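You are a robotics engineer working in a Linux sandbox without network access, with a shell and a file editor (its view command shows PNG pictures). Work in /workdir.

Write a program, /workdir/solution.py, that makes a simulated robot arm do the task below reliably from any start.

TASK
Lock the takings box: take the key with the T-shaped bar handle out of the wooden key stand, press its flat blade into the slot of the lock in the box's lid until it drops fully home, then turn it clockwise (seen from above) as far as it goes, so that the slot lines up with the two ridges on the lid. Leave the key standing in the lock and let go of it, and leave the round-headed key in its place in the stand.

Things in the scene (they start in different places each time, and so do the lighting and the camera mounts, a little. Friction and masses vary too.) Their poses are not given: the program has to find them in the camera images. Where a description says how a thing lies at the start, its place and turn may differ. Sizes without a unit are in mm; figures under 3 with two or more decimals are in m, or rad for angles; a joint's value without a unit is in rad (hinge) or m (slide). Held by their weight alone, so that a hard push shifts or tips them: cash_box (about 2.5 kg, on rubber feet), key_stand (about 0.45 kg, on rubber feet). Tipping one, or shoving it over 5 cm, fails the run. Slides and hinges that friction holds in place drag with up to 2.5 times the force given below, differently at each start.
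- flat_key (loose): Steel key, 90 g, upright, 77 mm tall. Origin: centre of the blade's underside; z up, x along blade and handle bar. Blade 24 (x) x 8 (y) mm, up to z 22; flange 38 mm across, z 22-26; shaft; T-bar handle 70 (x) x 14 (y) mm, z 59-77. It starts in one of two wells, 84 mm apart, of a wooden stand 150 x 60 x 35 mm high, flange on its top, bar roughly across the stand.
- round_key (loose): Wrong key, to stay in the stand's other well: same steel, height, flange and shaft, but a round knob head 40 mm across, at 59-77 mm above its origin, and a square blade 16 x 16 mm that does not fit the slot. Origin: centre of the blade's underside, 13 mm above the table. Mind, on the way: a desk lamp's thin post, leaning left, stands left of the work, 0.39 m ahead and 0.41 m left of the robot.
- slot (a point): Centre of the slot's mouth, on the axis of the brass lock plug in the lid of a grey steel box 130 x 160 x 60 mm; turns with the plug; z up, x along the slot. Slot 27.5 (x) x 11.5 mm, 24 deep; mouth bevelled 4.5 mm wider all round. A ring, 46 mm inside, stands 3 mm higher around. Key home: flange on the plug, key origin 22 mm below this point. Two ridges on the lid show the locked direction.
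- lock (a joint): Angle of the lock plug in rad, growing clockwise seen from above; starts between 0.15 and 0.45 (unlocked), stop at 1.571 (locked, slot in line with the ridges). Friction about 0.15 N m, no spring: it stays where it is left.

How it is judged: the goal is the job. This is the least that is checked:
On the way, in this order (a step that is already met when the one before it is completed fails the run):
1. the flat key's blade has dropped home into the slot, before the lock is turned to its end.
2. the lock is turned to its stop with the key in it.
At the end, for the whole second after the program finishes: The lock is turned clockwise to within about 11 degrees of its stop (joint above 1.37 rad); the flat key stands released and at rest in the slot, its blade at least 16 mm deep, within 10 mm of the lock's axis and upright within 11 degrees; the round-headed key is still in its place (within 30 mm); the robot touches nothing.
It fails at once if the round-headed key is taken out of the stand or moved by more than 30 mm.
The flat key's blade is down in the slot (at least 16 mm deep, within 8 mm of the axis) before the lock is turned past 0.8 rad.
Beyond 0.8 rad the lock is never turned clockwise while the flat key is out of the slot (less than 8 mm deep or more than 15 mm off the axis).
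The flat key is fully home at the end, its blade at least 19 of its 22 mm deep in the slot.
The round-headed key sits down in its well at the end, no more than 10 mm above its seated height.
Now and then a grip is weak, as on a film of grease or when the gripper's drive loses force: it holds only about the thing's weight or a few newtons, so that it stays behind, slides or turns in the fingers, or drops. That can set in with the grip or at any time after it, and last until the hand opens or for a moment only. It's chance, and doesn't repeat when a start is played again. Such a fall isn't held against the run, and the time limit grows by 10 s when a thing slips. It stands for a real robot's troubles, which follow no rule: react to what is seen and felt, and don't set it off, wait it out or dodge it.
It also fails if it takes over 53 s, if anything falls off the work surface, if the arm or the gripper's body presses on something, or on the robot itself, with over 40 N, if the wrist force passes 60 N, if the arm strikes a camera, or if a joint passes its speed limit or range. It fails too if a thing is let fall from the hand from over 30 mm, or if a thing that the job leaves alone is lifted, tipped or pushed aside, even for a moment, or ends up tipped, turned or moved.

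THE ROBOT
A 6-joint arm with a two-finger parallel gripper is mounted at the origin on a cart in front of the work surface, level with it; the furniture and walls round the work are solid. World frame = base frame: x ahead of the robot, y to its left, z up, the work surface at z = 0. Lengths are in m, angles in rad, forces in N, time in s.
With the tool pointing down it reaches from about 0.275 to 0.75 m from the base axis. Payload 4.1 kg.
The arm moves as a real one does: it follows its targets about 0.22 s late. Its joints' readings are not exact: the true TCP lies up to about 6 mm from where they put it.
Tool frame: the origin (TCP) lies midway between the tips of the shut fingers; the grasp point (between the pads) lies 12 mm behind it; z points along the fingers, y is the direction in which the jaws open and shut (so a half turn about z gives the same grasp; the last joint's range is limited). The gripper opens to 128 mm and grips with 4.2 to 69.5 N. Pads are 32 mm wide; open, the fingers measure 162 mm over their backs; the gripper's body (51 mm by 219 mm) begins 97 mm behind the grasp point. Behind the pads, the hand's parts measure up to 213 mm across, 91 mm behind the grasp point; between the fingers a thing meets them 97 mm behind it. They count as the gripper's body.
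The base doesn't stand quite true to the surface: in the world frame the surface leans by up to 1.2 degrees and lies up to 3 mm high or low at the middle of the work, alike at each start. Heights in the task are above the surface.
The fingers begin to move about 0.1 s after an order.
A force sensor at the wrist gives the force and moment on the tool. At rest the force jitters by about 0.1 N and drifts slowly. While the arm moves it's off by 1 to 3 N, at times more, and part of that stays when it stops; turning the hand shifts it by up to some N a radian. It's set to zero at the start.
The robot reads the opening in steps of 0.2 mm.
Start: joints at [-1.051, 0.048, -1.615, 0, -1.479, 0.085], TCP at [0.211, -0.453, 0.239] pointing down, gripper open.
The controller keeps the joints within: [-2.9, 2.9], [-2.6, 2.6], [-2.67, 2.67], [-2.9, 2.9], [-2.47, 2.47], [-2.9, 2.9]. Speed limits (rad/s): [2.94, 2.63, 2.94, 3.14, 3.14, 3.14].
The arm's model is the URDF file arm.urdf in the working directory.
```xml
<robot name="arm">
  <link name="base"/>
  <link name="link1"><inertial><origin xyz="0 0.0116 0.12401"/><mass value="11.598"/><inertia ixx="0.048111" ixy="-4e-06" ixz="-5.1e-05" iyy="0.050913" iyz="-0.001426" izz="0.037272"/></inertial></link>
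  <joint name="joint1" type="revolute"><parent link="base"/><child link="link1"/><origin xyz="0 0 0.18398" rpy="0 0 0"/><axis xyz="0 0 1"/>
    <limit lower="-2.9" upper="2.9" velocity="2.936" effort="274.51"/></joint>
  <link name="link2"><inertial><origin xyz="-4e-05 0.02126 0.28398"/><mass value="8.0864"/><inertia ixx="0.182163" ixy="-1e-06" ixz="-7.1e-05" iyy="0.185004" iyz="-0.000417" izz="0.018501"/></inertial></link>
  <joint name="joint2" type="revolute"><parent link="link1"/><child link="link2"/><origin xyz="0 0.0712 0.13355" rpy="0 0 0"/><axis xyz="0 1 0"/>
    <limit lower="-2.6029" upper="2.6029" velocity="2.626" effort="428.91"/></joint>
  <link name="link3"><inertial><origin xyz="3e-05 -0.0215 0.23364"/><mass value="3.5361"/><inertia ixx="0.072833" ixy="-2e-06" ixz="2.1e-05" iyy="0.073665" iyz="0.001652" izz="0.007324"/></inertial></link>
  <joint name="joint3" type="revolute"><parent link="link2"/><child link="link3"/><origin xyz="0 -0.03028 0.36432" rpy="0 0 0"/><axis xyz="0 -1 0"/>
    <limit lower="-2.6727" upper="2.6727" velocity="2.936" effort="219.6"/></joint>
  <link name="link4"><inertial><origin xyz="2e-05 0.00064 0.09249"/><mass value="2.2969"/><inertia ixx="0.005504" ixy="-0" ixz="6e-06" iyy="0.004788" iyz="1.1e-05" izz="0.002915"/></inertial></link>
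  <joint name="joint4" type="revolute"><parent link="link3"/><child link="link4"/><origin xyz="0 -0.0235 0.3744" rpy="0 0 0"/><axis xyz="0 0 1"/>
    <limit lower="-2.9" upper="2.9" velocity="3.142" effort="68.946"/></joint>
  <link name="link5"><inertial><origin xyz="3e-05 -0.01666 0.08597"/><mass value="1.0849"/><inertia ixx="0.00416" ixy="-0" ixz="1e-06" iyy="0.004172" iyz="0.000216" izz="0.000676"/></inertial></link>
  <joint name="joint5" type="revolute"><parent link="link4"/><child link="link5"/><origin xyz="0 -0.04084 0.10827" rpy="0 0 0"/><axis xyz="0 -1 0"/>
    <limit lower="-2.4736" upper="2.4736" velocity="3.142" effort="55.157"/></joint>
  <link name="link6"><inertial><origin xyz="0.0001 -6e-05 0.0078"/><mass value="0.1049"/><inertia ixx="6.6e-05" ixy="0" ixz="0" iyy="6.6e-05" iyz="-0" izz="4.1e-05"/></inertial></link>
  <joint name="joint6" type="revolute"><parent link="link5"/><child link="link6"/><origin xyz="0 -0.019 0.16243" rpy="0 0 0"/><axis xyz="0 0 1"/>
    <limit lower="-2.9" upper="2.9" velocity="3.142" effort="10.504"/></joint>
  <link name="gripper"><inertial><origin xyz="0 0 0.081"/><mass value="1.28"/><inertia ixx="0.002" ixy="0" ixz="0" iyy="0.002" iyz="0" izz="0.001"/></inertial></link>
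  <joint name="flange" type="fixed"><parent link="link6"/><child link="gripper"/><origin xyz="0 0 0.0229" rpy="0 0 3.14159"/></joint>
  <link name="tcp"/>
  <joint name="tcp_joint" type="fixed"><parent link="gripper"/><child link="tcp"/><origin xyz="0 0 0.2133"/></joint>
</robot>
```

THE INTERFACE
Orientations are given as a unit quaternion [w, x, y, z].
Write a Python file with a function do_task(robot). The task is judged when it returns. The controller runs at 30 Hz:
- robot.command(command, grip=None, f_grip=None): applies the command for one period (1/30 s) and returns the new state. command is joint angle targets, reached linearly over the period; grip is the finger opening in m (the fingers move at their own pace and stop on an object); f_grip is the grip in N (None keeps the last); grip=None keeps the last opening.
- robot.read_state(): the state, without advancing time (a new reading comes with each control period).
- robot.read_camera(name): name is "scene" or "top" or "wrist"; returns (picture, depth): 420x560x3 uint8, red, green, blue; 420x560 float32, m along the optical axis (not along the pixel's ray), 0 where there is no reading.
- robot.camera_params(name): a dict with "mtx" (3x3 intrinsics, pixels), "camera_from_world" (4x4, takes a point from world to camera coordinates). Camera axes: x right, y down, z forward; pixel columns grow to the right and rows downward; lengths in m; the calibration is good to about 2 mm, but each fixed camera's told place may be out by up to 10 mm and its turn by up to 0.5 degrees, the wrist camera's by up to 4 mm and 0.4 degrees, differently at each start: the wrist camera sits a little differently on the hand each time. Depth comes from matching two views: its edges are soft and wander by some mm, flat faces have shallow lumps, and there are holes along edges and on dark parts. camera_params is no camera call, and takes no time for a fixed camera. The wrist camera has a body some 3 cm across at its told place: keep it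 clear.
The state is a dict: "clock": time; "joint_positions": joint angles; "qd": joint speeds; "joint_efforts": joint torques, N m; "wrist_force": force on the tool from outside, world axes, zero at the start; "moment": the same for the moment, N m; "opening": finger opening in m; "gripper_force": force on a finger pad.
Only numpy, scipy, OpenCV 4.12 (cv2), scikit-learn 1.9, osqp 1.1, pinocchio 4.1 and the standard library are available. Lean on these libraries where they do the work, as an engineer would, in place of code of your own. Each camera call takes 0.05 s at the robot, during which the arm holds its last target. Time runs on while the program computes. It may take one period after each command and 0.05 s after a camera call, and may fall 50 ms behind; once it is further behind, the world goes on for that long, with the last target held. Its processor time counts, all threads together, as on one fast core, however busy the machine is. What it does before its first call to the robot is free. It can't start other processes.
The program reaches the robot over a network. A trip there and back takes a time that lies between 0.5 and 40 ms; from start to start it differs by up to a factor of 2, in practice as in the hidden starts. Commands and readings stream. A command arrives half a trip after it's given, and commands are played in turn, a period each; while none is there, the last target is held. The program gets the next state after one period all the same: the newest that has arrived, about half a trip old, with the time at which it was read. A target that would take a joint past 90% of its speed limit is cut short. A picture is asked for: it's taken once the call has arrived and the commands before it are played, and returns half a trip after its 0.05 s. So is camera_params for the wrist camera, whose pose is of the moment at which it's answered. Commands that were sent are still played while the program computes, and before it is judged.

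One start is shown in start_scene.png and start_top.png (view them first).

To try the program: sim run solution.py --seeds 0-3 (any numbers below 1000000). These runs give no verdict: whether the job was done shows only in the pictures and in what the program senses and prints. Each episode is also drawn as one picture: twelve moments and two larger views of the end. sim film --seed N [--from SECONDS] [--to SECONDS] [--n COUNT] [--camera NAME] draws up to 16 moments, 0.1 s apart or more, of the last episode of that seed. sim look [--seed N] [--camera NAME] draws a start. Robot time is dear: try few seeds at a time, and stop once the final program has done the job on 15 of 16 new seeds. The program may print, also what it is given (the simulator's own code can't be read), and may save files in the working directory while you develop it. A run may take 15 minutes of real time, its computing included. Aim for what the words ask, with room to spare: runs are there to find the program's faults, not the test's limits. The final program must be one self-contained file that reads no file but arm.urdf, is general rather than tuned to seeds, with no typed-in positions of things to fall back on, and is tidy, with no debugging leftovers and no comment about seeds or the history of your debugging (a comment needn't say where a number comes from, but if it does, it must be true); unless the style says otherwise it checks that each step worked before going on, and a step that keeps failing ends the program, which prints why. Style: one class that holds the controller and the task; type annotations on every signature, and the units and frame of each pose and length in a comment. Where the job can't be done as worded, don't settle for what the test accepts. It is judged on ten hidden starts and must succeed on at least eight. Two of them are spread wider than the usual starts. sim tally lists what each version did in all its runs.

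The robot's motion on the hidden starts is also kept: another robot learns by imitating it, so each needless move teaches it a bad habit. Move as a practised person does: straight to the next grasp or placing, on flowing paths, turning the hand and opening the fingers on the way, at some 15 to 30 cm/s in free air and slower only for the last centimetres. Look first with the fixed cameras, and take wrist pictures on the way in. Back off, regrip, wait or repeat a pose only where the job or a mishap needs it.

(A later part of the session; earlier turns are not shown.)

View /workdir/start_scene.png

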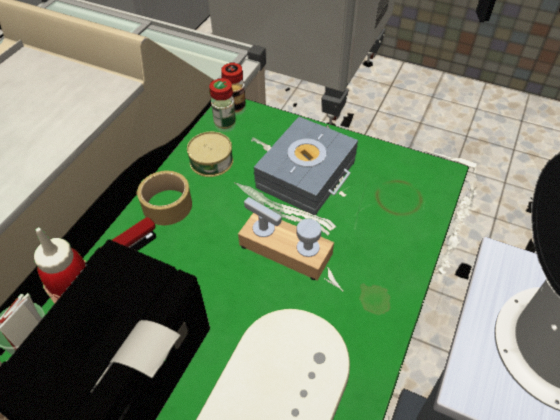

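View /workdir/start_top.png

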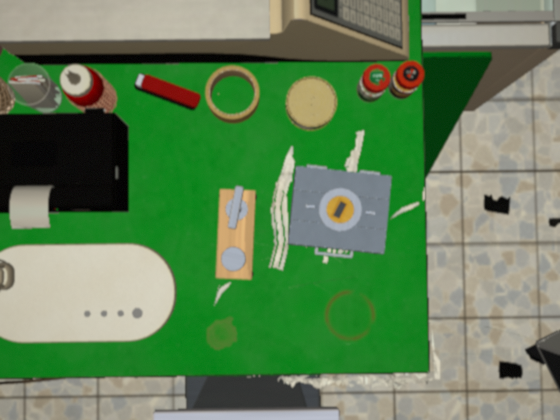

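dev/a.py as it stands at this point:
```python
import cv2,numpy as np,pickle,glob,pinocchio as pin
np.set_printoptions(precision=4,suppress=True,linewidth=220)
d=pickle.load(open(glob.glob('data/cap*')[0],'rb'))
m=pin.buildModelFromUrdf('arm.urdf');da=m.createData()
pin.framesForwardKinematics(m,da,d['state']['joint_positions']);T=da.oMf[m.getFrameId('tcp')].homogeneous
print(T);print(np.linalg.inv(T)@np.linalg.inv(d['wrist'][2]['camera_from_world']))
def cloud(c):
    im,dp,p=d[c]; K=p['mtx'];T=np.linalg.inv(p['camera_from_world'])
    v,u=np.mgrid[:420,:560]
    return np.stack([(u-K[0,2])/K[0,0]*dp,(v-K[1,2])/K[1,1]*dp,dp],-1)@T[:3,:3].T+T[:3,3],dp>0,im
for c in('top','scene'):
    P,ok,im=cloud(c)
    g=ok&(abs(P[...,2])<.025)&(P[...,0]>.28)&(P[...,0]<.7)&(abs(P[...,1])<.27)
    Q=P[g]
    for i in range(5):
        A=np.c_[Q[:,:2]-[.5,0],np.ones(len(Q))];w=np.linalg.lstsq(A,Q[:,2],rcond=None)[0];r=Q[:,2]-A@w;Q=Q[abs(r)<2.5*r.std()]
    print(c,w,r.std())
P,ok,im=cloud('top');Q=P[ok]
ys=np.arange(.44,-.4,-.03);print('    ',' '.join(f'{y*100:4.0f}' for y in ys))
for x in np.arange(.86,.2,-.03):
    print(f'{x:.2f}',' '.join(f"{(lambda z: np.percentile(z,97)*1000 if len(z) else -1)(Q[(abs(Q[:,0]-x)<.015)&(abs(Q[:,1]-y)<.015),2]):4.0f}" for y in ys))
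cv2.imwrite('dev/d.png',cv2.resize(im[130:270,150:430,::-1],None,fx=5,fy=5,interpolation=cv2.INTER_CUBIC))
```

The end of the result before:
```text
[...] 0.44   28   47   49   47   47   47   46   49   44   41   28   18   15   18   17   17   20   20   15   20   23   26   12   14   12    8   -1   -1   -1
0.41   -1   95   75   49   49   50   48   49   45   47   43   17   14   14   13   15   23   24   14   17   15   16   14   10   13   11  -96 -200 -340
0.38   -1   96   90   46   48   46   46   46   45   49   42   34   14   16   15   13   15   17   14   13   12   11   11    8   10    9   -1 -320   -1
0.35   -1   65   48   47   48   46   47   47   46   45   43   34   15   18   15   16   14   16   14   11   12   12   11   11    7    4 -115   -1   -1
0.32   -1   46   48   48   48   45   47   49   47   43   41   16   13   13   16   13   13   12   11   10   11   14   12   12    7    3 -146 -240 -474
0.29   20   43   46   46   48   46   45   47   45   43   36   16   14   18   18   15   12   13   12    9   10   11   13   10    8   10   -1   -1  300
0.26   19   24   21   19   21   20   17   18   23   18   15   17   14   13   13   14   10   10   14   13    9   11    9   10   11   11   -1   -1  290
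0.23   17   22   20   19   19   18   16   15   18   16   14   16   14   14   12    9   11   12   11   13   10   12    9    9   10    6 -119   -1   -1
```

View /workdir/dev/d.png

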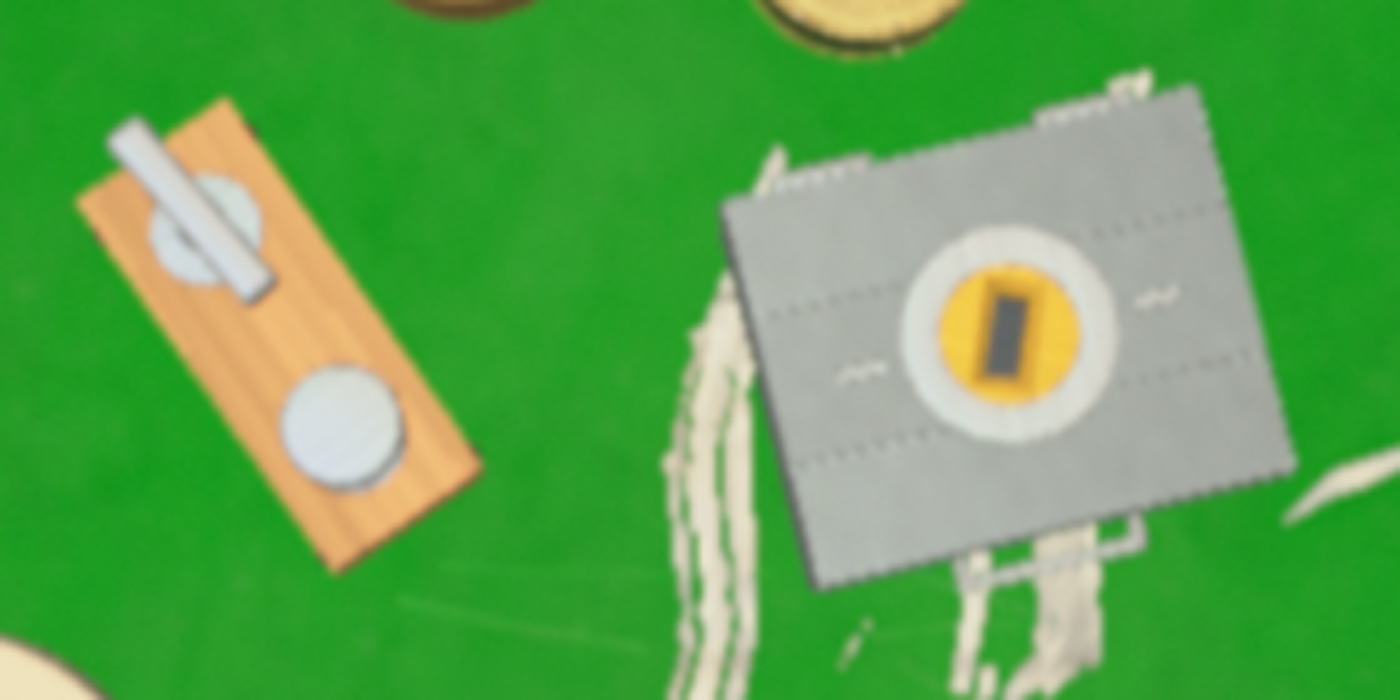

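```bash
cd /workdir; cat > dev/rec.py <<'E'

# ---- development recorder (appended to a copy of the program) ----
import pickle as _pk, time as _tm, traceback as _tb
class _Rec:
    def __init__(s,r): s.r=r; s.log=[]
    def command(s,c,grip=None,f_grip=None):
        st=s.r.command(c,grip=grip,f_grip=f_grip); s.log.append(("cmd",np.array(c),grip,f_grip,st,_tm.process_time())); return st
    def read_state(s):
        st=s.r.read_state(); s.log.append(("state",st)); return st
    def read_camera(s,n):
        o=s.r.read_camera(n); s.log.append(("cam",n,o[0],o[1],s.r.read_state())); return o
    def camera_params(s,n):
        o=s.r.camera_params(n); s.log.append(("par",n,o,s.r.read_state())); return o
_inner=do_task
def do_task(robot):
    r=_Rec(robot)
    try: _inner(r)
    except Exception: print(_tb.format_exc())
    name=f"data/run_{int(_tm.time()*1000)}.pkl"; print(name)
    _pk.dump(r.log,open(name,"wb"))
E
cat > dev/probe.py <<'E'
import numpy as np, cv2, pinocchio as pin
m=pin.buildModelFromUrdf('arm.urdf');da=m.createData();F=m.getFrameId('tcp')
def ik(p,q):
    c,s=np.cos(p[3]),np.sin(p[3]);R=np.array([[c,s,0],[s,-c,0],[0,0,-1.]])
    q=q.copy()
    for i in range(4):
        pin.framesForwardKinematics(m,da,q);T=da.oMf[F]
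        e=np.r_[p[:3]-T.translation,pin.log3(R@T.rotation.T)]
        q+=np.linalg.solve(pin.computeFrameJacobian(m,da,q,F,pin.LOCAL_WORLD_ALIGNED),e)
    return q
def prog(t,T,r):
    f=lambda x:0 if x<=0 else (x-r/2 if x>=r else r*((x/r)**3-(x/r)**4/2))
    return (f(t)-f(t-(T-r)))/(T-r)
def do_task(robot):
    q=robot.read_state()['joint_positions']
    for c in('top','scene','wrist'): robot.read_camera(c);robot.camera_params(c)
    pin.framesForwardKinematics(m,da,q);T=da.oMf[F]
    p0=np.r_[T.translation,np.arctan2(T.rotation[1,0],T.rotation[0,0])]
    S=[(0,2.9,.6,np.array([.578,.10,p0[2],.6])-p0),(0.8,2.1,1.,np.array([0,0,-.05,0])),(2.5,1.2,.5,np.array([0,0,-.07,0])),
       (4.0,.8,.4,np.array([0,0,.03,0])),(4.3,1.6,.6,np.array([-.04,-.245,0,-.7]))]
    for k in range(1,196):
        t=k/30
        p=p0+sum(d*prog(t-t0,T,r) for t0,T,r,d in S);q=ik(p,q)
        robot.command(q,grip=.05 if 1<t<4 else (.128 if t<2 else .014))
        if k in(55,65,76,86,96,106,118,150,160,170,180,194):
            robot.read_camera('wrist')
            if k in (65,118,160,194): robot.camera_params('wrist')
E
cat dev/probe.py dev/rec.py > dev/run.py; sim run dev/run.py --seeds 0
```

```text
seed 0: ran (8.87 s)
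  peaks (forces smoothed over 0.04 s; joint_speed as a share of its limit): {'wrist_N': 1.21, 'joint_speed': 0.23}
  printed:
    data/run_1799215721527.pkl
seed 0 drawn, picture: /workdir/pics/film_2_0.png
1 run
```

```bash
cd /workdir; cat > dev/u.py <<'E'
import cv2,numpy as np,pickle,glob,pinocchio as pin
np.set_printoptions(precision=4,suppress=True,linewidth=220)
m=pin.buildModelFromUrdf('/workdir/arm.urdf');da=m.createData();F=m.getFrameId('tcp')
def fk(q):
    pin.framesForwardKinematics(m,da,np.array(q));return da.oMf[F].homogeneous.copy()
def pose(q):
    T=fk(q);return np.r_[T[:3,3],np.arctan2(T[1,0],T[0,0])]
def runs(): return sorted(glob.glob('/workdir/data/run_*.pkl'))
def load(i=-1): return pickle.load(open(runs()[i],'rb'))
def tile(ims,n):
    ims=list(ims)
    while len(ims)%n: ims.append(ims[0]*0)
    return np.vstack([np.hstack(ims[i:i+n]) for i in range(0,len(ims),n)])
E
cat > dev/a.py <<'E'
from u import *
L=load();ims=[]
for e in L:
    if e[0]=='cmd': print('cmd %.4f'%e[4]['clock'],pose(e[1]),pose(e[4]['joint_positions']),e[4]['wrist_force'].round(1),'%.4f'%e[4]['opening'])
    elif e[0]=='cam':
        print('CAM',e[1],e[4]['clock'],pose(e[4]['joint_positions']))
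        if e[1]=='wrist': ims.append(e[2][...,::-1])
    elif e[0]=='par': print('PAR',e[3]['clock'],np.linalg.inv(e[2]['camera_from_world'])[:3,3])
cv2.imwrite('dev/d.png',tile(ims[1:],3))
E
python dev/a.py
```

View /workdir/dev/d.png

```text
CAM top 0.0583 [ 0.2104 -0.453   0.238  -1.136 ]
PAR 0.0583 [ 0.3898 -0.0454  1.3862]
CAM scene 0.125 [ 0.2104 -0.453   0.238  -1.136 ]
PAR 0.125 [0.2016 0.4642 0.7461]
CAM wrist 0.1917 [ 0.2104 -0.453   0.238  -1.136 ]
PAR 0.2 [ 0.2529 -0.5185  0.4301]
cmd 0.2333 [ 0.2104 -0.453   0.238  -1.1359] [ 0.2104 -0.453   0.238  -1.136 ] [-0. -0. -0.] 0.1285
cmd 0.2667 [ 0.2105 -0.4528  0.238  -1.1354] [ 0.2104 -0.453   0.238  -1.136 ] [-0.  -0.1 -0. ] 0.1285
cmd 0.3000 [ 0.2108 -0.4524  0.238  -1.134 ] [ 0.2104 -0.453   0.238  -1.136 ] [-0.1  0.  -0.1] 0.1285
cmd 0.3333 [ 0.2113 -0.4516  0.238  -1.1316] [ 0.2104 -0.453   0.238  -1.136 ] [-0.   0.1 -0. ] 0.1283
cmd 0.3667 [ 0.2121 -0.4504  0.238  -1.1276] [ 0.2104 -0.453   0.238  -1.136 ] [-0.1 -0.   0. ] 0.1281
cmd 0.4000 [ 0.2133 -0.4486  0.238  -1.122 ] [ 0.2103 -0.4529  0.238  -1.136 ] [-0.2 -0.1  0.2] 0.1281
cmd 0.4333 [ 0.2149 -0.4462  0.238  -1.1145] [ 0.2103 -0.4527  0.238  -1.1358] [-0.2 -0.3  0.1] 0.1280
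cmd 0.4667 [ 0.2169 -0.4432  0.238  -1.105 ] [ 0.2105 -0.4525  0.238  -1.1347] [-0.3 -0.4  0. ] 0.1280
cmd 0.5000 [ 0.2194 -0.4395  0.238  -1.0935] [ 0.2109 -0.4519  0.2379 -1.1328] [-0.4 -0.4  0.1] 0.1280
cmd 0.5333 [ 0.2222 -0.4352  0.238  -1.0799] [ 0.2115 -0.451   0.2378 -1.1299] [-0.6 -0.1 -1. ] 0.1280
cmd 0.5667 [ 0.2256 -0.4302  0.238  -1.0642] [ 0.2123 -0.4498  0.2378 -1.1258] [-0.5  0.1 -1.1] 0.1280
cmd 0.6000 [ 0.2293 -0.4245  0.238  -1.0465] [ 0.2135 -0.448   0.2376 -1.1201] [-1.3 -0.7 -0.2] 0.1280
cmd 0.6333 [ 0.2335 -0.4183  0.238  -1.027 ] [ 0.215  -0.4458  0.2375 -1.1129] [-1.2  0.1 -0.6] 0.1280
cmd 0.6667 [ 0.2379 -0.4115  0.238  -1.0058] [ 0.217  -0.4429  0.2375 -1.104 ] [-1.  -0.2  0.4] 0.1280
cmd 0.7000 [ 0.2427 -0.4043  0.238  -0.9831] [ 0.2193 -0.4396  0.2374 -1.0933] [-2.  -0.8 -0. ] 0.1280
cmd 0.7333 [ 0.2478 -0.3967  0.238  -0.9593] [ 0.222  -0.4355  0.2374 -1.0808] [-2.2 -1.4 -0.2] 0.1280
cmd 0.7667 [ 0.253  -0.3889  0.238  -0.9346] [ 0.2251 -0.4309  0.2374 -1.0664] [-3.2 -1.1  1.5] 0.1280
cmd 0.8000 [ 0.2583 -0.3809  0.238  -0.9095] [ 0.2286 -0.4257  0.2375 -1.0503] [-2.  -0.2 -0.9] 0.1280
cmd 0.8333 [ 0.2637 -0.3729  0.238  -0.8844] [ 0.2324 -0.42    0.2376 -1.0326] [-3.1 -1.2  0.1] 0.1280
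cmd 0.8667 [ 0.269  -0.3649  0.238  -0.8592] [ 0.2366 -0.414   0.2377 -1.0135] [-2.  -1.2 -0.9] 0.1280
cmd 0.9000 [ 0.2743 -0.3568  0.238  -0.8341] [ 0.2411 -0.4074  0.2378 -0.993 ] [-2.6 -1.2 -0.6] 0.1280
cmd 0.9333 [ 0.2796 -0.3488  0.238  -0.8089] [ 0.2459 -0.4006  0.238  -0.9714] [-2.1 -0.7 -1.7] 0.1280
cmd 0.9667 [ 0.285  -0.3408  0.238  -0.7837] [ 0.2508 -0.3935  0.2381 -0.949 ] [-3.6 -1.1 -1.3] 0.1280
cmd 1.0000 [ 0.2903 -0.3328  0.238  -0.7586] [ 0.2559 -0.3862  0.2383 -0.9258] [-1.7  0.2 -1.1] 0.1280
cmd 1.0333 [ 0.2956 -0.3248  0.238  -0.7334] [ 0.261  -0.3786  0.2384 -0.902 ] [-1.9  1.   1.1] 0.1280
cmd 1.0667 [ 0.3009 -0.3168  0.238  -0.7083] [ 0.2662 -0.3709  0.2385 -0.8779] [-2.8  2.1 -0. ] 0.1280
cmd 1.1000 [ 0.3063 -0.3088  0.2379 -0.6831] [ 0.2714 -0.3631  0.2386 -0.8535] [-2.5 -0.  -0.5] 0.1280
cmd 1.1333 [ 0.3116 -0.3007  0.2379 -0.6579] [ 0.2767 -0.3553  0.2387 -0.8289] [-2.1  1.  -0.4] 0.1280
cmd 1.1667 [ 0.3169 -0.2927  0.2378 -0.6328] [ 0.2819 -0.3474  0.2387 -0.8041] [-2.4 -0.3 -1. ] 0.1280
cmd 1.2000 [ 0.3223 -0.2847  0.2377 -0.6076] [ 0.2872 -0.3395  0.2388 -0.7792] [-2.   1.4 -0.6] 0.1280
cmd 1.2333 [ 0.3276 -0.2767  0.2375 -0.5825] [ 0.2925 -0.3315  0.2388 -0.7542] [-3.4  0.7 -0.3] 0.1280
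cmd 1.2667 [ 0.3329 -0.2687  0.2372 -0.5573] [ 0.2978 -0.3236  0.2388 -0.7292] [-4.5  0.2 -0.2] 0.1280
cmd 1.3000 [ 0.3382 -0.2607  0.2369 -0.5322] [ 0.3032 -0.3156  0.2387 -0.7041] [-5.9 -0.4 -0.5] 0.1280
cmd 1.3333 [ 0.3436 -0.2527  0.2366 -0.507 ] [ 0.3085 -0.3076  0.2387 -0.679 ] [-6.   0.2 -0.6] 0.1272
cmd 1.3667 [ 0.3489 -0.2446  0.2362 -0.4818] [ 0.3138 -0.2997  0.2386 -0.6538] [-4.6  2.2 -1.2] 0.1234
cmd 1.4000 [ 0.3542 -0.2366  0.2357 -0.4567] [ 0.3191 -0.2917  0.2384 -0.6287] [-4.6  1.7 -0.8] 0.1179
cmd 1.4333 [ 0.3596 -0.2286  0.2351 -0.4315] [ 0.3244 -0.2837  0.2383 -0.6035] [-4.2 -1.7 -0.8] 0.1117
cmd 1.4667 [ 0.3649 -0.2206  0.2344 -0.4064] [ 0.3297 -0.2757  0.2381 -0.5784] [-4.8 -0.7 -0.6] 0.1051
cmd 1.5000 [ 0.3702 -0.2126  0.2337 -0.3812] [ 0.3349 -0.2676  0.2378 -0.5531] [-4.6  0.8 -0.1] 0.0981
cmd 1.5333 [ 0.3755 -0.2046  0.2329 -0.356 ] [ 0.34   -0.2595  0.2375 -0.5279] [-6.5  0.4 -0.7] 0.0911
cmd 1.5667 [ 0.3809 -0.1965  0.2321 -0.3309] [ 0.3452 -0.2515  0.2371 -0.5027] [-6.8 -0.5  0.1] 0.0841
cmd 1.6000 [ 0.3862 -0.1885  0.2311 -0.3057] [ 0.3504 -0.2435  0.2366 -0.4776] [-5.8  0.5  0.7] 0.0771
cmd 1.6333 [ 0.3915 -0.1805  0.2301 -0.2806] [ 0.3558 -0.2355  0.2361 -0.4524] [-5.7 -0.8  1.5] 0.0701
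cmd 1.6667 [ 0.3968 -0.1725  0.229  -0.2554] [ 0.3611 -0.2275  0.2356 -0.4271] [-5.3 -2.1  0.2] 0.0629
cmd 1.7000 [ 0.4022 -0.1645  0.2279 -0.2302] [ 0.3664 -0.2195  0.2351 -0.4019] [-6.6 -1.  -0.2] 0.0567
cmd 1.7333 [ 0.4075 -0.1565  0.2266 -0.2051] [ 0.3717 -0.2115  0.2345 -0.3767] [-5.3 -0.2  0.3] 0.0533
cmd 1.7667 [ 0.4128 -0.1485  0.2254 -0.1799] [ 0.377  -0.2035  0.2337 -0.3515] [-7.4  0.9 -1. ] 0.0516
cmd 1.8000 [ 0.4182 -0.1404  0.224  -0.1548] [ 0.3821 -0.1955  0.2327 -0.3263] [-8.2 -0.7 -0.4] 0.0508
cmd 1.8333 [ 0.4235 -0.1324  0.2226 -0.1296] [ 0.3873 -0.1874  0.2317 -0.3011] [-7.3 -1.2  0.1] 0.0505
cmd 1.8667 [ 0.4288 -0.1244  0.2212 -0.1045] [ 0.3925 -0.1794  0.2306 -0.2759] [-6.6 -2.2  0. ] 0.0503
cmd 1.9000 [ 0.4341 -0.1164  0.2198 -0.0793] [ 0.3977 -0.1714  0.2295 -0.2506] [-6.9 -2.4  0. ] 0.0501
cmd 1.9333 [ 0.4395 -0.1084  0.2183 -0.0541] [ 0.4029 -0.1634  0.2283 -0.2254] [-6.2 -2.   0.5] 0.0501
cmd 1.9667 [ 0.4448 -0.1004  0.2168 -0.029 ] [ 0.4082 -0.1554  0.2271 -0.2003] [-6.6 -3.5 -0.3] 0.0501
cmd 2.0000 [ 0.4501 -0.0924  0.2153 -0.0038] [ 0.4135 -0.1474  0.2258 -0.175 ] [-7.9 -2.7  0.3] 0.0501
cmd 2.0333 [ 0.4555 -0.0843  0.2137  0.0213] [ 0.4188 -0.1394  0.2245 -0.1498] [-6.7 -1.9  0.2] 0.0501
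CAM wrist 2.1 [ 0.4294 -0.1234  0.2218 -0.0995]
cmd 2.1333 [ 0.4608 -0.0763  0.2122  0.0465] [ 0.4346 -0.1156  0.2204 -0.075 ] [-9.  -2.2  0.8] 0.0501
cmd 2.1667 [ 0.4661 -0.0683  0.2107  0.0717] [ 0.4393 -0.1083  0.2191 -0.0529] [-8.8 -2.1 -0.9] 0.0501
cmd 2.2000 [ 0.4714 -0.0603  0.2092  0.0968] [ 0.4433 -0.1018  0.2177 -0.0333] [-9.9 -3.2  0.1] 0.0501
cmd 2.2333 [ 0.4768 -0.0523  0.2077  0.122 ] [ 0.447  -0.096   0.2164 -0.0151] [-9.1 -2.7  0.3] 0.0501
cmd 2.2667 [ 0.4821 -0.0443  0.2062  0.1471] [ 0.4506 -0.0903  0.2153  0.003 ] [-9.5 -3.   0.7] 0.0501
cmd 2.3000 [ 0.4874 -0.0363  0.2048  0.1723] [ 0.4543 -0.0844  0.2142  0.0217] [-9.7 -2.9  0.9] 0.0501
cmd 2.3333 [ 0.4928 -0.0282  0.2033  0.1975] [ 0.4584 -0.0783  0.2131  0.0416] [-9.3 -2.7  0.2] 0.0501
cmd 2.3667 [ 0.4981 -0.0202  0.2019  0.2226] [ 0.4628 -0.0717  0.2121  0.0625] [-10.6  -4.4  -0.6] 0.0501
cmd 2.4000 [ 0.5034 -0.0122  0.2006  0.2478] [ 0.4674 -0.0648  0.2111  0.0846] [-9.9 -5.  -1.1] 0.0501
cmd 2.4333 [ 0.5087 -0.0042  0.1993  0.2729] [ 0.4724 -0.0576  0.21    0.1075] [-9.3 -4.4 -1.4] 0.0501
CAM wrist 2.5 [ 0.4826 -0.0425  0.2076  0.1551]
PAR 2.5167 [ 0.5589 -0.015   0.3993]
cmd 2.5500 [0.5141 0.0038 0.1981 0.2981] [ 0.4902 -0.0312  0.2056  0.1897] [-9.7 -4.2  0. ] 0.0501
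cmd 2.5833 [0.5194 0.0118 0.197  0.3233] [ 0.4946 -0.0245  0.2042  0.2095] [-9.8 -4.2  0.2] 0.0501
cmd 2.6167 [0.5247 0.0199 0.1959 0.3484] [ 0.4983 -0.0188  0.2028  0.2266] [-9.7 -5.  -0.6] 0.0501
cmd 2.6500 [0.53   0.0279 0.1949 0.3736] [ 0.5015 -0.0136  0.2015  0.2429] [-9.5 -5.5 -0. ] 0.0501
cmd 2.6833 [0.5354 0.0359 0.1939 0.3987] [ 0.5046 -0.0085  0.2004  0.2595] [-10.6  -5.8  -1.2] 0.0501
cmd 2.7167 [0.5406 0.0437 0.193  0.4233] [ 0.5078 -0.0031  0.1995  0.2771] [-10.2  -4.7  -1.9] 0.0501
cmd 2.7500 [0.5456 0.0513 0.1922 0.4471] [0.5115 0.0026 0.1988 0.296 ] [-10.   -5.3  -1.8] 0.0501
cmd 2.7833 [0.5504 0.0585 0.1915 0.4698] [0.5157 0.0089 0.1983 0.3163] [-9.3 -6.6 -2.1] 0.0501
cmd 2.8167 [0.5549 0.0653 0.1909 0.491 ] [0.5202 0.0156 0.1978 0.3377] [-10.6  -6.3  -0.2] 0.0501
cmd 2.8500 [0.5591 0.0715 0.1903 0.5105] [0.5251 0.0227 0.1973 0.3599] [-10.2  -8.1   1.1] 0.0501
cmd 2.8833 [0.5628 0.0771 0.1898 0.5282] [0.5301 0.03   0.1968 0.3826] [-10.5  -8.4   0.4] 0.0501
CAM wrist 2.95 [0.5402 0.0445 0.1953 0.4273]
cmd 2.9833 [0.5661 0.0821 0.1893 0.5439] [0.5451 0.0515 0.1943 0.4482] [-10.2  -8.    0.6] 0.0501
cmd 3.0167 [0.569  0.0865 0.1887 0.5575] [0.5495 0.0578 0.1933 0.4666] [-10.9  -8.8   1.6] 0.0501
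cmd 3.0500 [0.5715 0.0901 0.1879 0.5691] [0.5532 0.0632 0.1922 0.4825] [-10.2  -7.8   1.2] 0.0501
cmd 3.0833 [0.5735 0.0932 0.187  0.5785] [0.5562 0.068  0.1912 0.4969] [-9.3 -5.7  0.6] 0.0501
cmd 3.1167 [0.575  0.0955 0.1858 0.586 ] [0.5587 0.0722 0.1903 0.5104] [-9.9 -7.3 -0.8] 0.0501
cmd 3.1500 [0.5762 0.0973 0.1843 0.5916] [0.5609 0.076  0.1896 0.523 ] [-10.4  -7.6  -0.6] 0.0501
cmd 3.1833 [0.5771 0.0986 0.1825 0.5956] [0.5632 0.0797 0.1891 0.5348] [-11.   -8.4  -0.7] 0.0501
cmd 3.2167 [0.5776 0.0994 0.1805 0.5981] [0.5655 0.083  0.1887 0.5457] [-11.3  -9.1   0.6] 0.0501
cmd 3.2500 [0.5779 0.0998 0.1781 0.5994] [0.5678 0.0861 0.1882 0.5556] [-10.4  -8.3   0.6] 0.0501
cmd 3.2833 [0.578  0.1    0.1755 0.5999] [0.5698 0.0889 0.1877 0.5643] [-10.3  -8.3   0.2] 0.0501
CAM wrist 3.35 [0.5735 0.0934 0.1856 0.578 ]
cmd 3.3833 [0.578  0.1    0.1726 0.6   ] [0.5749 0.095  0.1839 0.5831] [-10.5  -8.3  -0.2] 0.0501
cmd 3.4167 [0.578  0.1    0.1695 0.6   ] [0.5757 0.0962 0.1821 0.5869] [-11.3  -8.3   0.5] 0.0501
cmd 3.4500 [0.578  0.1    0.1663 0.6   ] [0.576  0.097  0.1802 0.5899] [-11.2  -8.4   0.4] 0.0501
cmd 3.4833 [0.578 0.1   0.163 0.6  ] [0.5763 0.0976 0.1784 0.5923] [-11.   -7.7  -0.3] 0.0501
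cmd 3.5167 [0.578  0.1    0.1597 0.6   ] [0.5767 0.098  0.1767 0.5939] [-10.6  -8.1  -0.5] 0.0501
cmd 3.5500 [0.578  0.1    0.1563 0.6   ] [0.5771 0.0984 0.175  0.5951] [-10.6  -9.   -0.5] 0.0501
cmd 3.5833 [0.578 0.1   0.153 0.6  ] [0.5775 0.0987 0.173  0.5961] [-10.9  -8.7   0.2] 0.0501
cmd 3.6167 [0.578  0.1    0.1497 0.6   ] [0.5778 0.0989 0.1709 0.5968] [-11.1  -8.9  -0.6] 0.0501
cmd 3.6500 [0.578  0.1    0.1463 0.6   ] [0.578  0.099  0.1684 0.5973] [-11.2  -8.8  -0.3] 0.0501
cmd 3.6833 [0.578 0.1   0.143 0.6  ] [0.578  0.0992 0.1657 0.5978] [-10.8  -8.8   0.5] 0.0501
CAM wrist 3.75 [0.578  0.0993 0.1594 0.5984]
cmd 3.7833 [0.578  0.1    0.1397 0.6   ] [0.5778 0.0994 0.1561 0.5986] [-10.6  -9.1   0.6] 0.0501
cmd 3.8167 [0.578  0.1    0.1364 0.6   ] [0.5775 0.0994 0.1528 0.5989] [-9.8 -8.7 -0.6] 0.0501
cmd 3.8500 [0.578  0.1    0.1333 0.6   ] [0.5771 0.0994 0.1499 0.5991] [-10.4  -8.9  -0.2] 0.0501
cmd 3.8833 [0.578  0.1    0.1305 0.6   ] [0.5769 0.0994 0.1473 0.5992] [-10.6  -8.9  -0.5] 0.0501
cmd 3.9167 [0.578  0.1    0.1279 0.6   ] [0.577  0.0995 0.1449 0.5994] [-10.7  -8.6  -0.9] 0.0501
cmd 3.9500 [0.578  0.1    0.1255 0.6   ] [0.5774 0.0996 0.1426 0.5995] [-11.   -8.3  -0.4] 0.0501
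cmd 3.9833 [0.578  0.1    0.1235 0.6   ] [0.5778 0.0997 0.1403 0.5996] [-11.4  -8.5   0.5] 0.0501
cmd 4.0167 [0.578  0.1    0.1219 0.6   ] [0.5781 0.0999 0.138  0.5997] [-11.1  -7.9   0.5] 0.0501
cmd 4.0500 [0.578  0.1    0.1205 0.6   ] [0.5782 0.1    0.1357 0.5997] [-10.6  -8.7   0.2] 0.0501
cmd 4.0833 [0.578  0.1    0.1195 0.6   ] [0.5783 0.1    0.1332 0.5998] [-10.5  -9.4   0. ] 0.0501
CAM wrist 4.15 [0.578  0.1    0.1284 0.5998]
cmd 4.1833 [0.578  0.1    0.1188 0.6   ] [0.5777 0.0999 0.1263 0.5999] [-10.6  -9.6  -0.4] 0.0501
cmd 4.2167 [0.578  0.1    0.1183 0.6   ] [0.5775 0.0999 0.1244 0.5999] [-10.6  -9.2  -0. ] 0.0501
cmd 4.2500 [0.578  0.1    0.1181 0.6   ] [0.5773 0.0998 0.1228 0.5999] [-10.8  -9.3  -0.1] 0.0501
cmd 4.2833 [0.578 0.1   0.118 0.6  ] [0.5773 0.0998 0.1217 0.5999] [-10.8  -8.8  -0.5] 0.0501
cmd 4.3167 [0.578 0.1   0.118 0.6  ] [0.5773 0.0998 0.1208 0.5999] [-10.8  -8.7  -0.5] 0.0501
cmd 4.3500 [0.578 0.1   0.118 0.6  ] [0.5775 0.0999 0.1202 0.6   ] [-10.9  -9.   -0.8] 0.0501
cmd 4.3833 [0.578 0.1   0.118 0.6  ] [0.5777 0.0999 0.1197 0.5999] [-11.3  -8.5  -0.5] 0.0501
cmd 4.4167 [0.578 0.1   0.118 0.6  ] [0.5779 0.1    0.1195 0.6   ] [-11.2  -8.6  -0.3] 0.0501
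cmd 4.4500 [0.578 0.1   0.118 0.6  ] [0.5781 0.1001 0.1193 0.6   ] [-10.8  -8.5  -0.6] 0.0501
cmd 4.4833 [0.578 0.1   0.118 0.6  ] [0.5782 0.1001 0.1192 0.6   ] [-10.9  -8.6  -0.4] 0.0501
cmd 4.5167 [0.578 0.1   0.118 0.6  ] [0.5783 0.1001 0.1191 0.5999] [-10.9  -8.7  -0.4] 0.0501
cmd 4.5500 [0.578 0.1   0.118 0.6  ] [0.5784 0.1001 0.119  0.6   ] [-10.7  -8.6  -0.2] 0.0501
CAM wrist 4.6167 [0.5783 0.1001 0.1189 0.6   ]
PAR 4.6333 [0.6356 0.1527 0.3111]
cmd 4.6667 [0.578 0.1   0.118 0.6  ] [0.5783 0.1001 0.1187 0.5999] [-10.9  -9.   -0.4] 0.0501
cmd 4.7000 [0.578 0.1   0.118 0.6  ] [0.5783 0.1001 0.1186 0.6   ] [-11.   -8.8  -0.1] 0.0501
cmd 4.7333 [0.578 0.1   0.118 0.6  ] [0.5782 0.1001 0.1185 0.6   ] [-10.8  -8.9  -0. ] 0.0501
cmd 4.7667 [0.578  0.1    0.1181 0.6   ] [0.5782 0.1001 0.1184 0.6   ] [-11.1  -9.   -0.2] 0.0501
cmd 4.8000 [0.578  0.1    0.1184 0.6   ] [0.5781 0.1001 0.1183 0.6   ] [-10.9  -8.8  -0.3] 0.0491
cmd 4.8333 [0.578  0.1    0.1189 0.6   ] [0.5781 0.1001 0.1182 0.6   ] [-11.   -8.8  -0.2] 0.0454
cmd 4.8667 [0.578  0.1    0.1197 0.6   ] [0.5781 0.1001 0.1182 0.6   ] [-11.   -8.8  -0.1] 0.0399
cmd 4.9000 [0.578  0.1    0.1208 0.6   ] [0.5781 0.1001 0.1182 0.6   ] [-10.9  -8.7  -0.2] 0.0336
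cmd 4.9333 [0.578  0.1    0.1222 0.6   ] [0.5781 0.1001 0.1182 0.6   ] [-10.9  -8.7  -0.2] 0.0270
cmd 4.9667 [0.578  0.1    0.1239 0.6   ] [0.5781 0.1001 0.1182 0.5999] [-10.8  -8.7  -0.1] 0.0208
cmd 5.0000 [0.578  0.1    0.1259 0.6   ] [0.5779 0.1    0.1182 0.6   ] [-10.6  -8.8  -0.2] 0.0174
cmd 5.0333 [0.578  0.1    0.1281 0.5999] [0.5776 0.0999 0.1183 0.6   ] [-10.8  -8.9  -0.7] 0.0157
cmd 5.0667 [0.578  0.0998 0.1305 0.5995] [0.5772 0.0998 0.1188 0.6   ] [-10.8  -9.1  -1.1] 0.0147
cmd 5.1000 [0.5779 0.0994 0.133  0.5982] [0.577  0.0998 0.1195 0.6   ] [-11.5  -8.7  -1.1] 0.0144
cmd 5.1333 [0.5778 0.0986 0.1355 0.5959] [0.5769 0.0998 0.1207 0.6   ] [-11.8  -9.1  -1.4] 0.0142
cmd 5.1667 [0.5776 0.0973 0.1379 0.5922] [0.577  0.0998 0.1223 0.6   ] [-11.5  -9.9  -1.3] 0.0142
cmd 5.2000 [0.5773 0.0955 0.1401 0.587 ] [0.5771 0.0998 0.1242 0.6   ] [-10.9  -9.7  -1. ] 0.0140
cmd 5.2333 [0.5769 0.093  0.1421 0.5801] [0.5773 0.0998 0.1264 0.6   ] [-10.6  -9.3  -0.4] 0.0140
cmd 5.2667 [0.5764 0.09   0.1438 0.5713] [0.5775 0.0998 0.1288 0.5994] [-10.3  -9.5  -0.2] 0.0140
cmd 5.3000 [0.5757 0.0862 0.1452 0.5606] [0.5777 0.0994 0.1313 0.5977] [-10.2  -8.6  -0.5] 0.0140
cmd 5.3333 [0.575  0.0818 0.1463 0.548 ] [0.5778 0.0987 0.1338 0.5951] [-10.7  -8.1  -0.6] 0.0140
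cmd 5.3667 [0.5742 0.0767 0.1471 0.5334] [0.5779 0.0975 0.1362 0.5912] [-11.   -8.    0.2] 0.0140
cmd 5.4000 [0.5733 0.071  0.1476 0.517 ] [0.5778 0.0958 0.1385 0.5859] [-11.3  -7.1  -0.9] 0.0140
cmd 5.4333 [0.5722 0.0646 0.1479 0.4989] [0.5777 0.0935 0.1405 0.5791] [-11.   -7.9  -0.2] 0.0140
cmd 5.4667 [0.5711 0.0577 0.148  0.4792] [0.5774 0.0906 0.1424 0.5707] [-11.4  -7.9   0.3] 0.0140
cmd 5.5000 [0.5699 0.0504 0.148  0.4582] [0.577  0.0871 0.144  0.5606] [-11.6  -8.3   0.4] 0.0140
cmd 5.5333 [0.5686 0.0426 0.148  0.4361] [0.5765 0.0829 0.1452 0.5489] [-10.3  -7.7   1.2] 0.0140
cmd 5.5667 [0.5673 0.0346 0.148  0.4133] [0.5758 0.0781 0.1462 0.5354] [-11.3  -8.2   1.2] 0.0140
cmd 5.6000 [0.566  0.0265 0.148  0.39  ] [0.5748 0.0727 0.1468 0.5203] [-10.9  -6.9   0.9] 0.0140
cmd 5.6333 [0.5647 0.0183 0.148  0.3667] [0.5737 0.0668 0.1472 0.5037] [-12.   -6.4   0.1] 0.0140
cmd 5.6667 [0.5633 0.0102 0.148  0.3433] [0.5724 0.0602 0.1474 0.4856] [-9.4 -6.9  1.1] 0.0140
cmd 5.7000 [0.562 0.002 0.148 0.32 ] [0.5709 0.0533 0.1475 0.4665] [-10.5  -7.7   1. ] 0.0140
CAM wrist 5.7667 [0.5678 0.0386 0.1476 0.4254]
cmd 5.8000 [ 0.5607 -0.0062  0.148   0.2967] [0.5664 0.0311 0.1477 0.4047] [-9.8 -7.9  0.5] 0.0140
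cmd 5.8333 [ 0.5593 -0.0143  0.148   0.2733] [0.5651 0.024  0.1479 0.3857] [-10.1  -9.   -0.4] 0.0140
cmd 5.8667 [ 0.558  -0.0225  0.148   0.25  ] [0.564  0.0177 0.148  0.3686] [-10.4  -8.9   0.1] 0.0140
cmd 5.9000 [ 0.5567 -0.0307  0.148   0.2267] [0.5632 0.0121 0.1482 0.3524] [-10.6  -8.5   1.1] 0.0140
cmd 5.9333 [ 0.5553 -0.0388  0.148   0.2033] [0.5624 0.0066 0.1483 0.3362] [-9.  -5.6  1.3] 0.0140
cmd 5.9667 [ 0.554 -0.047  0.148  0.18 ] [0.5617 0.001  0.1484 0.3193] [-8.7 -5.6  1.8] 0.0140
cmd 6.0000 [ 0.5527 -0.0552  0.148   0.1567] [ 0.5608 -0.0051  0.1484  0.3012] [-8.9 -4.5  1.1] 0.0140
cmd 6.0333 [ 0.5513 -0.0633  0.148   0.1333] [ 0.5598 -0.0117  0.1484  0.282 ] [-9.9 -5.3  0.5] 0.0140
cmd 6.0667 [ 0.55   -0.0715  0.148   0.11  ] [ 0.5587 -0.0187  0.1483  0.2618] [-10.3  -4.1   0.7] 0.0140
cmd 6.1000 [ 0.5487 -0.0796  0.148   0.0867] [ 0.5575 -0.0261  0.1483  0.2408] [-9.5 -4.4  0.7] 0.0140
CAM wrist 6.1667 [ 0.5549 -0.0415  0.1482  0.1968]
PAR 6.175 [ 0.6283 -0.0179  0.3403]
cmd 6.2083 [ 0.5474 -0.0876  0.148   0.0639] [ 0.5532 -0.0512  0.1481  0.1698] [-11.3  -6.5   0.6] 0.0140
cmd 6.2417 [ 0.5461 -0.0954  0.148   0.0418] [ 0.5519 -0.0582  0.1481  0.1506] [-11.2  -6.5   0.5] 0.0140
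cmd 6.2750 [ 0.5449 -0.1027  0.148   0.0208] [ 0.5509 -0.0643  0.1482  0.1337] [-11.5  -5.7  -0.1] 0.0140
cmd 6.3083 [ 0.5438 -0.1096  0.148   0.0011] [ 0.5499 -0.0697  0.1482  0.1179] [-11.2  -5.8  -0.2] 0.0140
cmd 6.3417 [ 0.5427 -0.116   0.148  -0.017 ] [ 0.5491 -0.0751  0.1483  0.1022] [-10.5  -4.6   0.5] 0.0140
cmd 6.3750 [ 0.5418 -0.1217  0.148  -0.0334] [ 0.5482 -0.0805  0.1483  0.086 ] [-9.1 -4.2 -0.5] 0.0140
cmd 6.4083 [ 0.541  -0.1268  0.148  -0.048 ] [ 0.5472 -0.0862  0.1483  0.0693] [-9.8 -3.8 -0.3] 0.0140
cmd 6.4417 [ 0.5403 -0.1312  0.148  -0.0606] [ 0.5463 -0.0922  0.1483  0.0519] [-10.   -3.8  -0.9] 0.0140
cmd 6.4750 [ 0.5396 -0.135   0.148  -0.0713] [ 0.5452 -0.0983  0.1483  0.0344] [-10.1  -3.9   0.2] 0.0140
cmd 6.5083 [ 0.5391 -0.138   0.148  -0.0801] [ 0.5441 -0.1044  0.1483  0.0172] [-11.7  -4.7  -0.7] 0.0140
CAM wrist 6.575 [ 0.542  -0.1159  0.1483 -0.0152]
cmd 6.6083 [ 0.5387 -0.1405  0.148  -0.087 ] [ 0.5412 -0.121   0.1483 -0.0295] [-9.8 -4.5 -0.1] 0.0140
cmd 6.6417 [ 0.5384 -0.1423  0.148  -0.0922] [ 0.5405 -0.1254  0.1484 -0.0417] [-8.8 -4.7  0.2] 0.0140
cmd 6.6750 [ 0.5382 -0.1436  0.148  -0.0959] [ 0.54   -0.129   0.1483 -0.0518] [-8.8 -4.3  0.3] 0.0140
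cmd 6.7083 [ 0.5381 -0.1444  0.148  -0.0982] [ 0.5397 -0.1319  0.1483 -0.0602] [-7.8 -3.7  0.7] 0.0140
cmd 6.7417 [ 0.538  -0.1448  0.148  -0.0995] [ 0.5395 -0.1342  0.1483 -0.0673] [-8.9 -3.7  0.2] 0.0140
cmd 6.7750 [ 0.538  -0.145   0.148  -0.0999] [ 0.5393 -0.1362  0.1482 -0.0734] [-9.1 -3.7 -0.3] 0.0140
cmd 6.8083 [ 0.538 -0.145  0.148 -0.1  ] [ 0.539  -0.138   0.1481 -0.0786] [-8.6 -3.9 -0.2] 0.0140
cmd 6.8417 [ 0.538 -0.145  0.148 -0.1  ] [ 0.5389 -0.1394  0.148  -0.083 ] [-8.4 -3.5  0.2] 0.0140
cmd 6.8750 [ 0.538 -0.145  0.148 -0.1  ] [ 0.5387 -0.1406  0.148  -0.0866] [-8.5 -3.3  0.5] 0.0140
cmd 6.9083 [ 0.538 -0.145  0.148 -0.1  ] [ 0.5385 -0.1415  0.1479 -0.0895] [-9.2 -2.8  0.4] 0.0140
CAM wrist 6.975 [ 0.5383 -0.1428  0.1478 -0.0934]
cmd 7.0083 [ 0.538 -0.145  0.148 -0.1  ] [ 0.5383 -0.1432  0.1478 -0.0947] [-8.8 -3.1  0. ] 0.0140
cmd 7.0417 [ 0.538 -0.145  0.148 -0.1  ] [ 0.5382 -0.1435  0.1479 -0.0957] [-8.7 -3.1  0. ] 0.0140
cmd 7.0750 [ 0.538 -0.145  0.148 -0.1  ] [ 0.5382 -0.1437  0.1479 -0.0964] [-8.8 -2.9  0. ] 0.0140
cmd 7.1083 [ 0.538 -0.145  0.148 -0.1  ] [ 0.5382 -0.1439  0.148  -0.097 ] [-8.9 -2.6 -0. ] 0.0140
cmd 7.1417 [ 0.538 -0.145  0.148 -0.1  ] [ 0.5381 -0.1441  0.1479 -0.0975] [-8.8 -2.7  0.2] 0.0140
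cmd 7.1750 [ 0.538 -0.145  0.148 -0.1  ] [ 0.5381 -0.1442  0.148  -0.0978] [-8.9 -2.6  0.1] 0.0140
cmd 7.2083 [ 0.538 -0.145  0.148 -0.1  ] [ 0.5381 -0.1443  0.148  -0.0981] [-8.8 -2.7 -0. ] 0.0140
cmd 7.2417 [ 0.538 -0.145  0.148 -0.1  ] [ 0.5381 -0.1444  0.148  -0.0984] [-8.5 -2.6 -0.3] 0.0140
cmd 7.2750 [ 0.538 -0.145  0.148 -0.1  ] [ 0.5381 -0.1445  0.148  -0.0987] [-8.6 -2.7 -0.3] 0.0140
cmd 7.3083 [ 0.538 -0.145  0.148 -0.1  ] [ 0.5381 -0.1446  0.148  -0.0988] [-8.5 -2.7 -0.2] 0.0140
cmd 7.3417 [ 0.538 -0.145  0.148 -0.1  ] [ 0.5381 -0.1447  0.1481 -0.099 ] [-8.4 -2.9 -0.1] 0.0140
cmd 7.3750 [ 0.538 -0.145  0.148 -0.1  ] [ 0.5381 -0.1448  0.1481 -0.0992] [-8.4 -2.8 -0.2] 0.0140
cmd 7.4083 [ 0.538 -0.145  0.148 -0.1  ] [ 0.5381 -0.1448  0.1481 -0.0993] [-8.7 -2.8 -0.1] 0.0140
cmd 7.4417 [ 0.538 -0.145  0.148 -0.1  ] [ 0.5381 -0.1449  0.1481 -0.0994] [-8.7 -2.7 -0.3] 0.0140
CAM wrist 7.5083 [ 0.5381 -0.145   0.1481 -0.0996]
PAR 7.525 [ 0.6158 -0.1416  0.3403]
cmd 7.5583 [ 0.538 -0.145  0.148 -0.1  ] [ 0.5381 -0.145   0.1481 -0.0997] [-8.4 -2.8 -0.2] 0.0140
```

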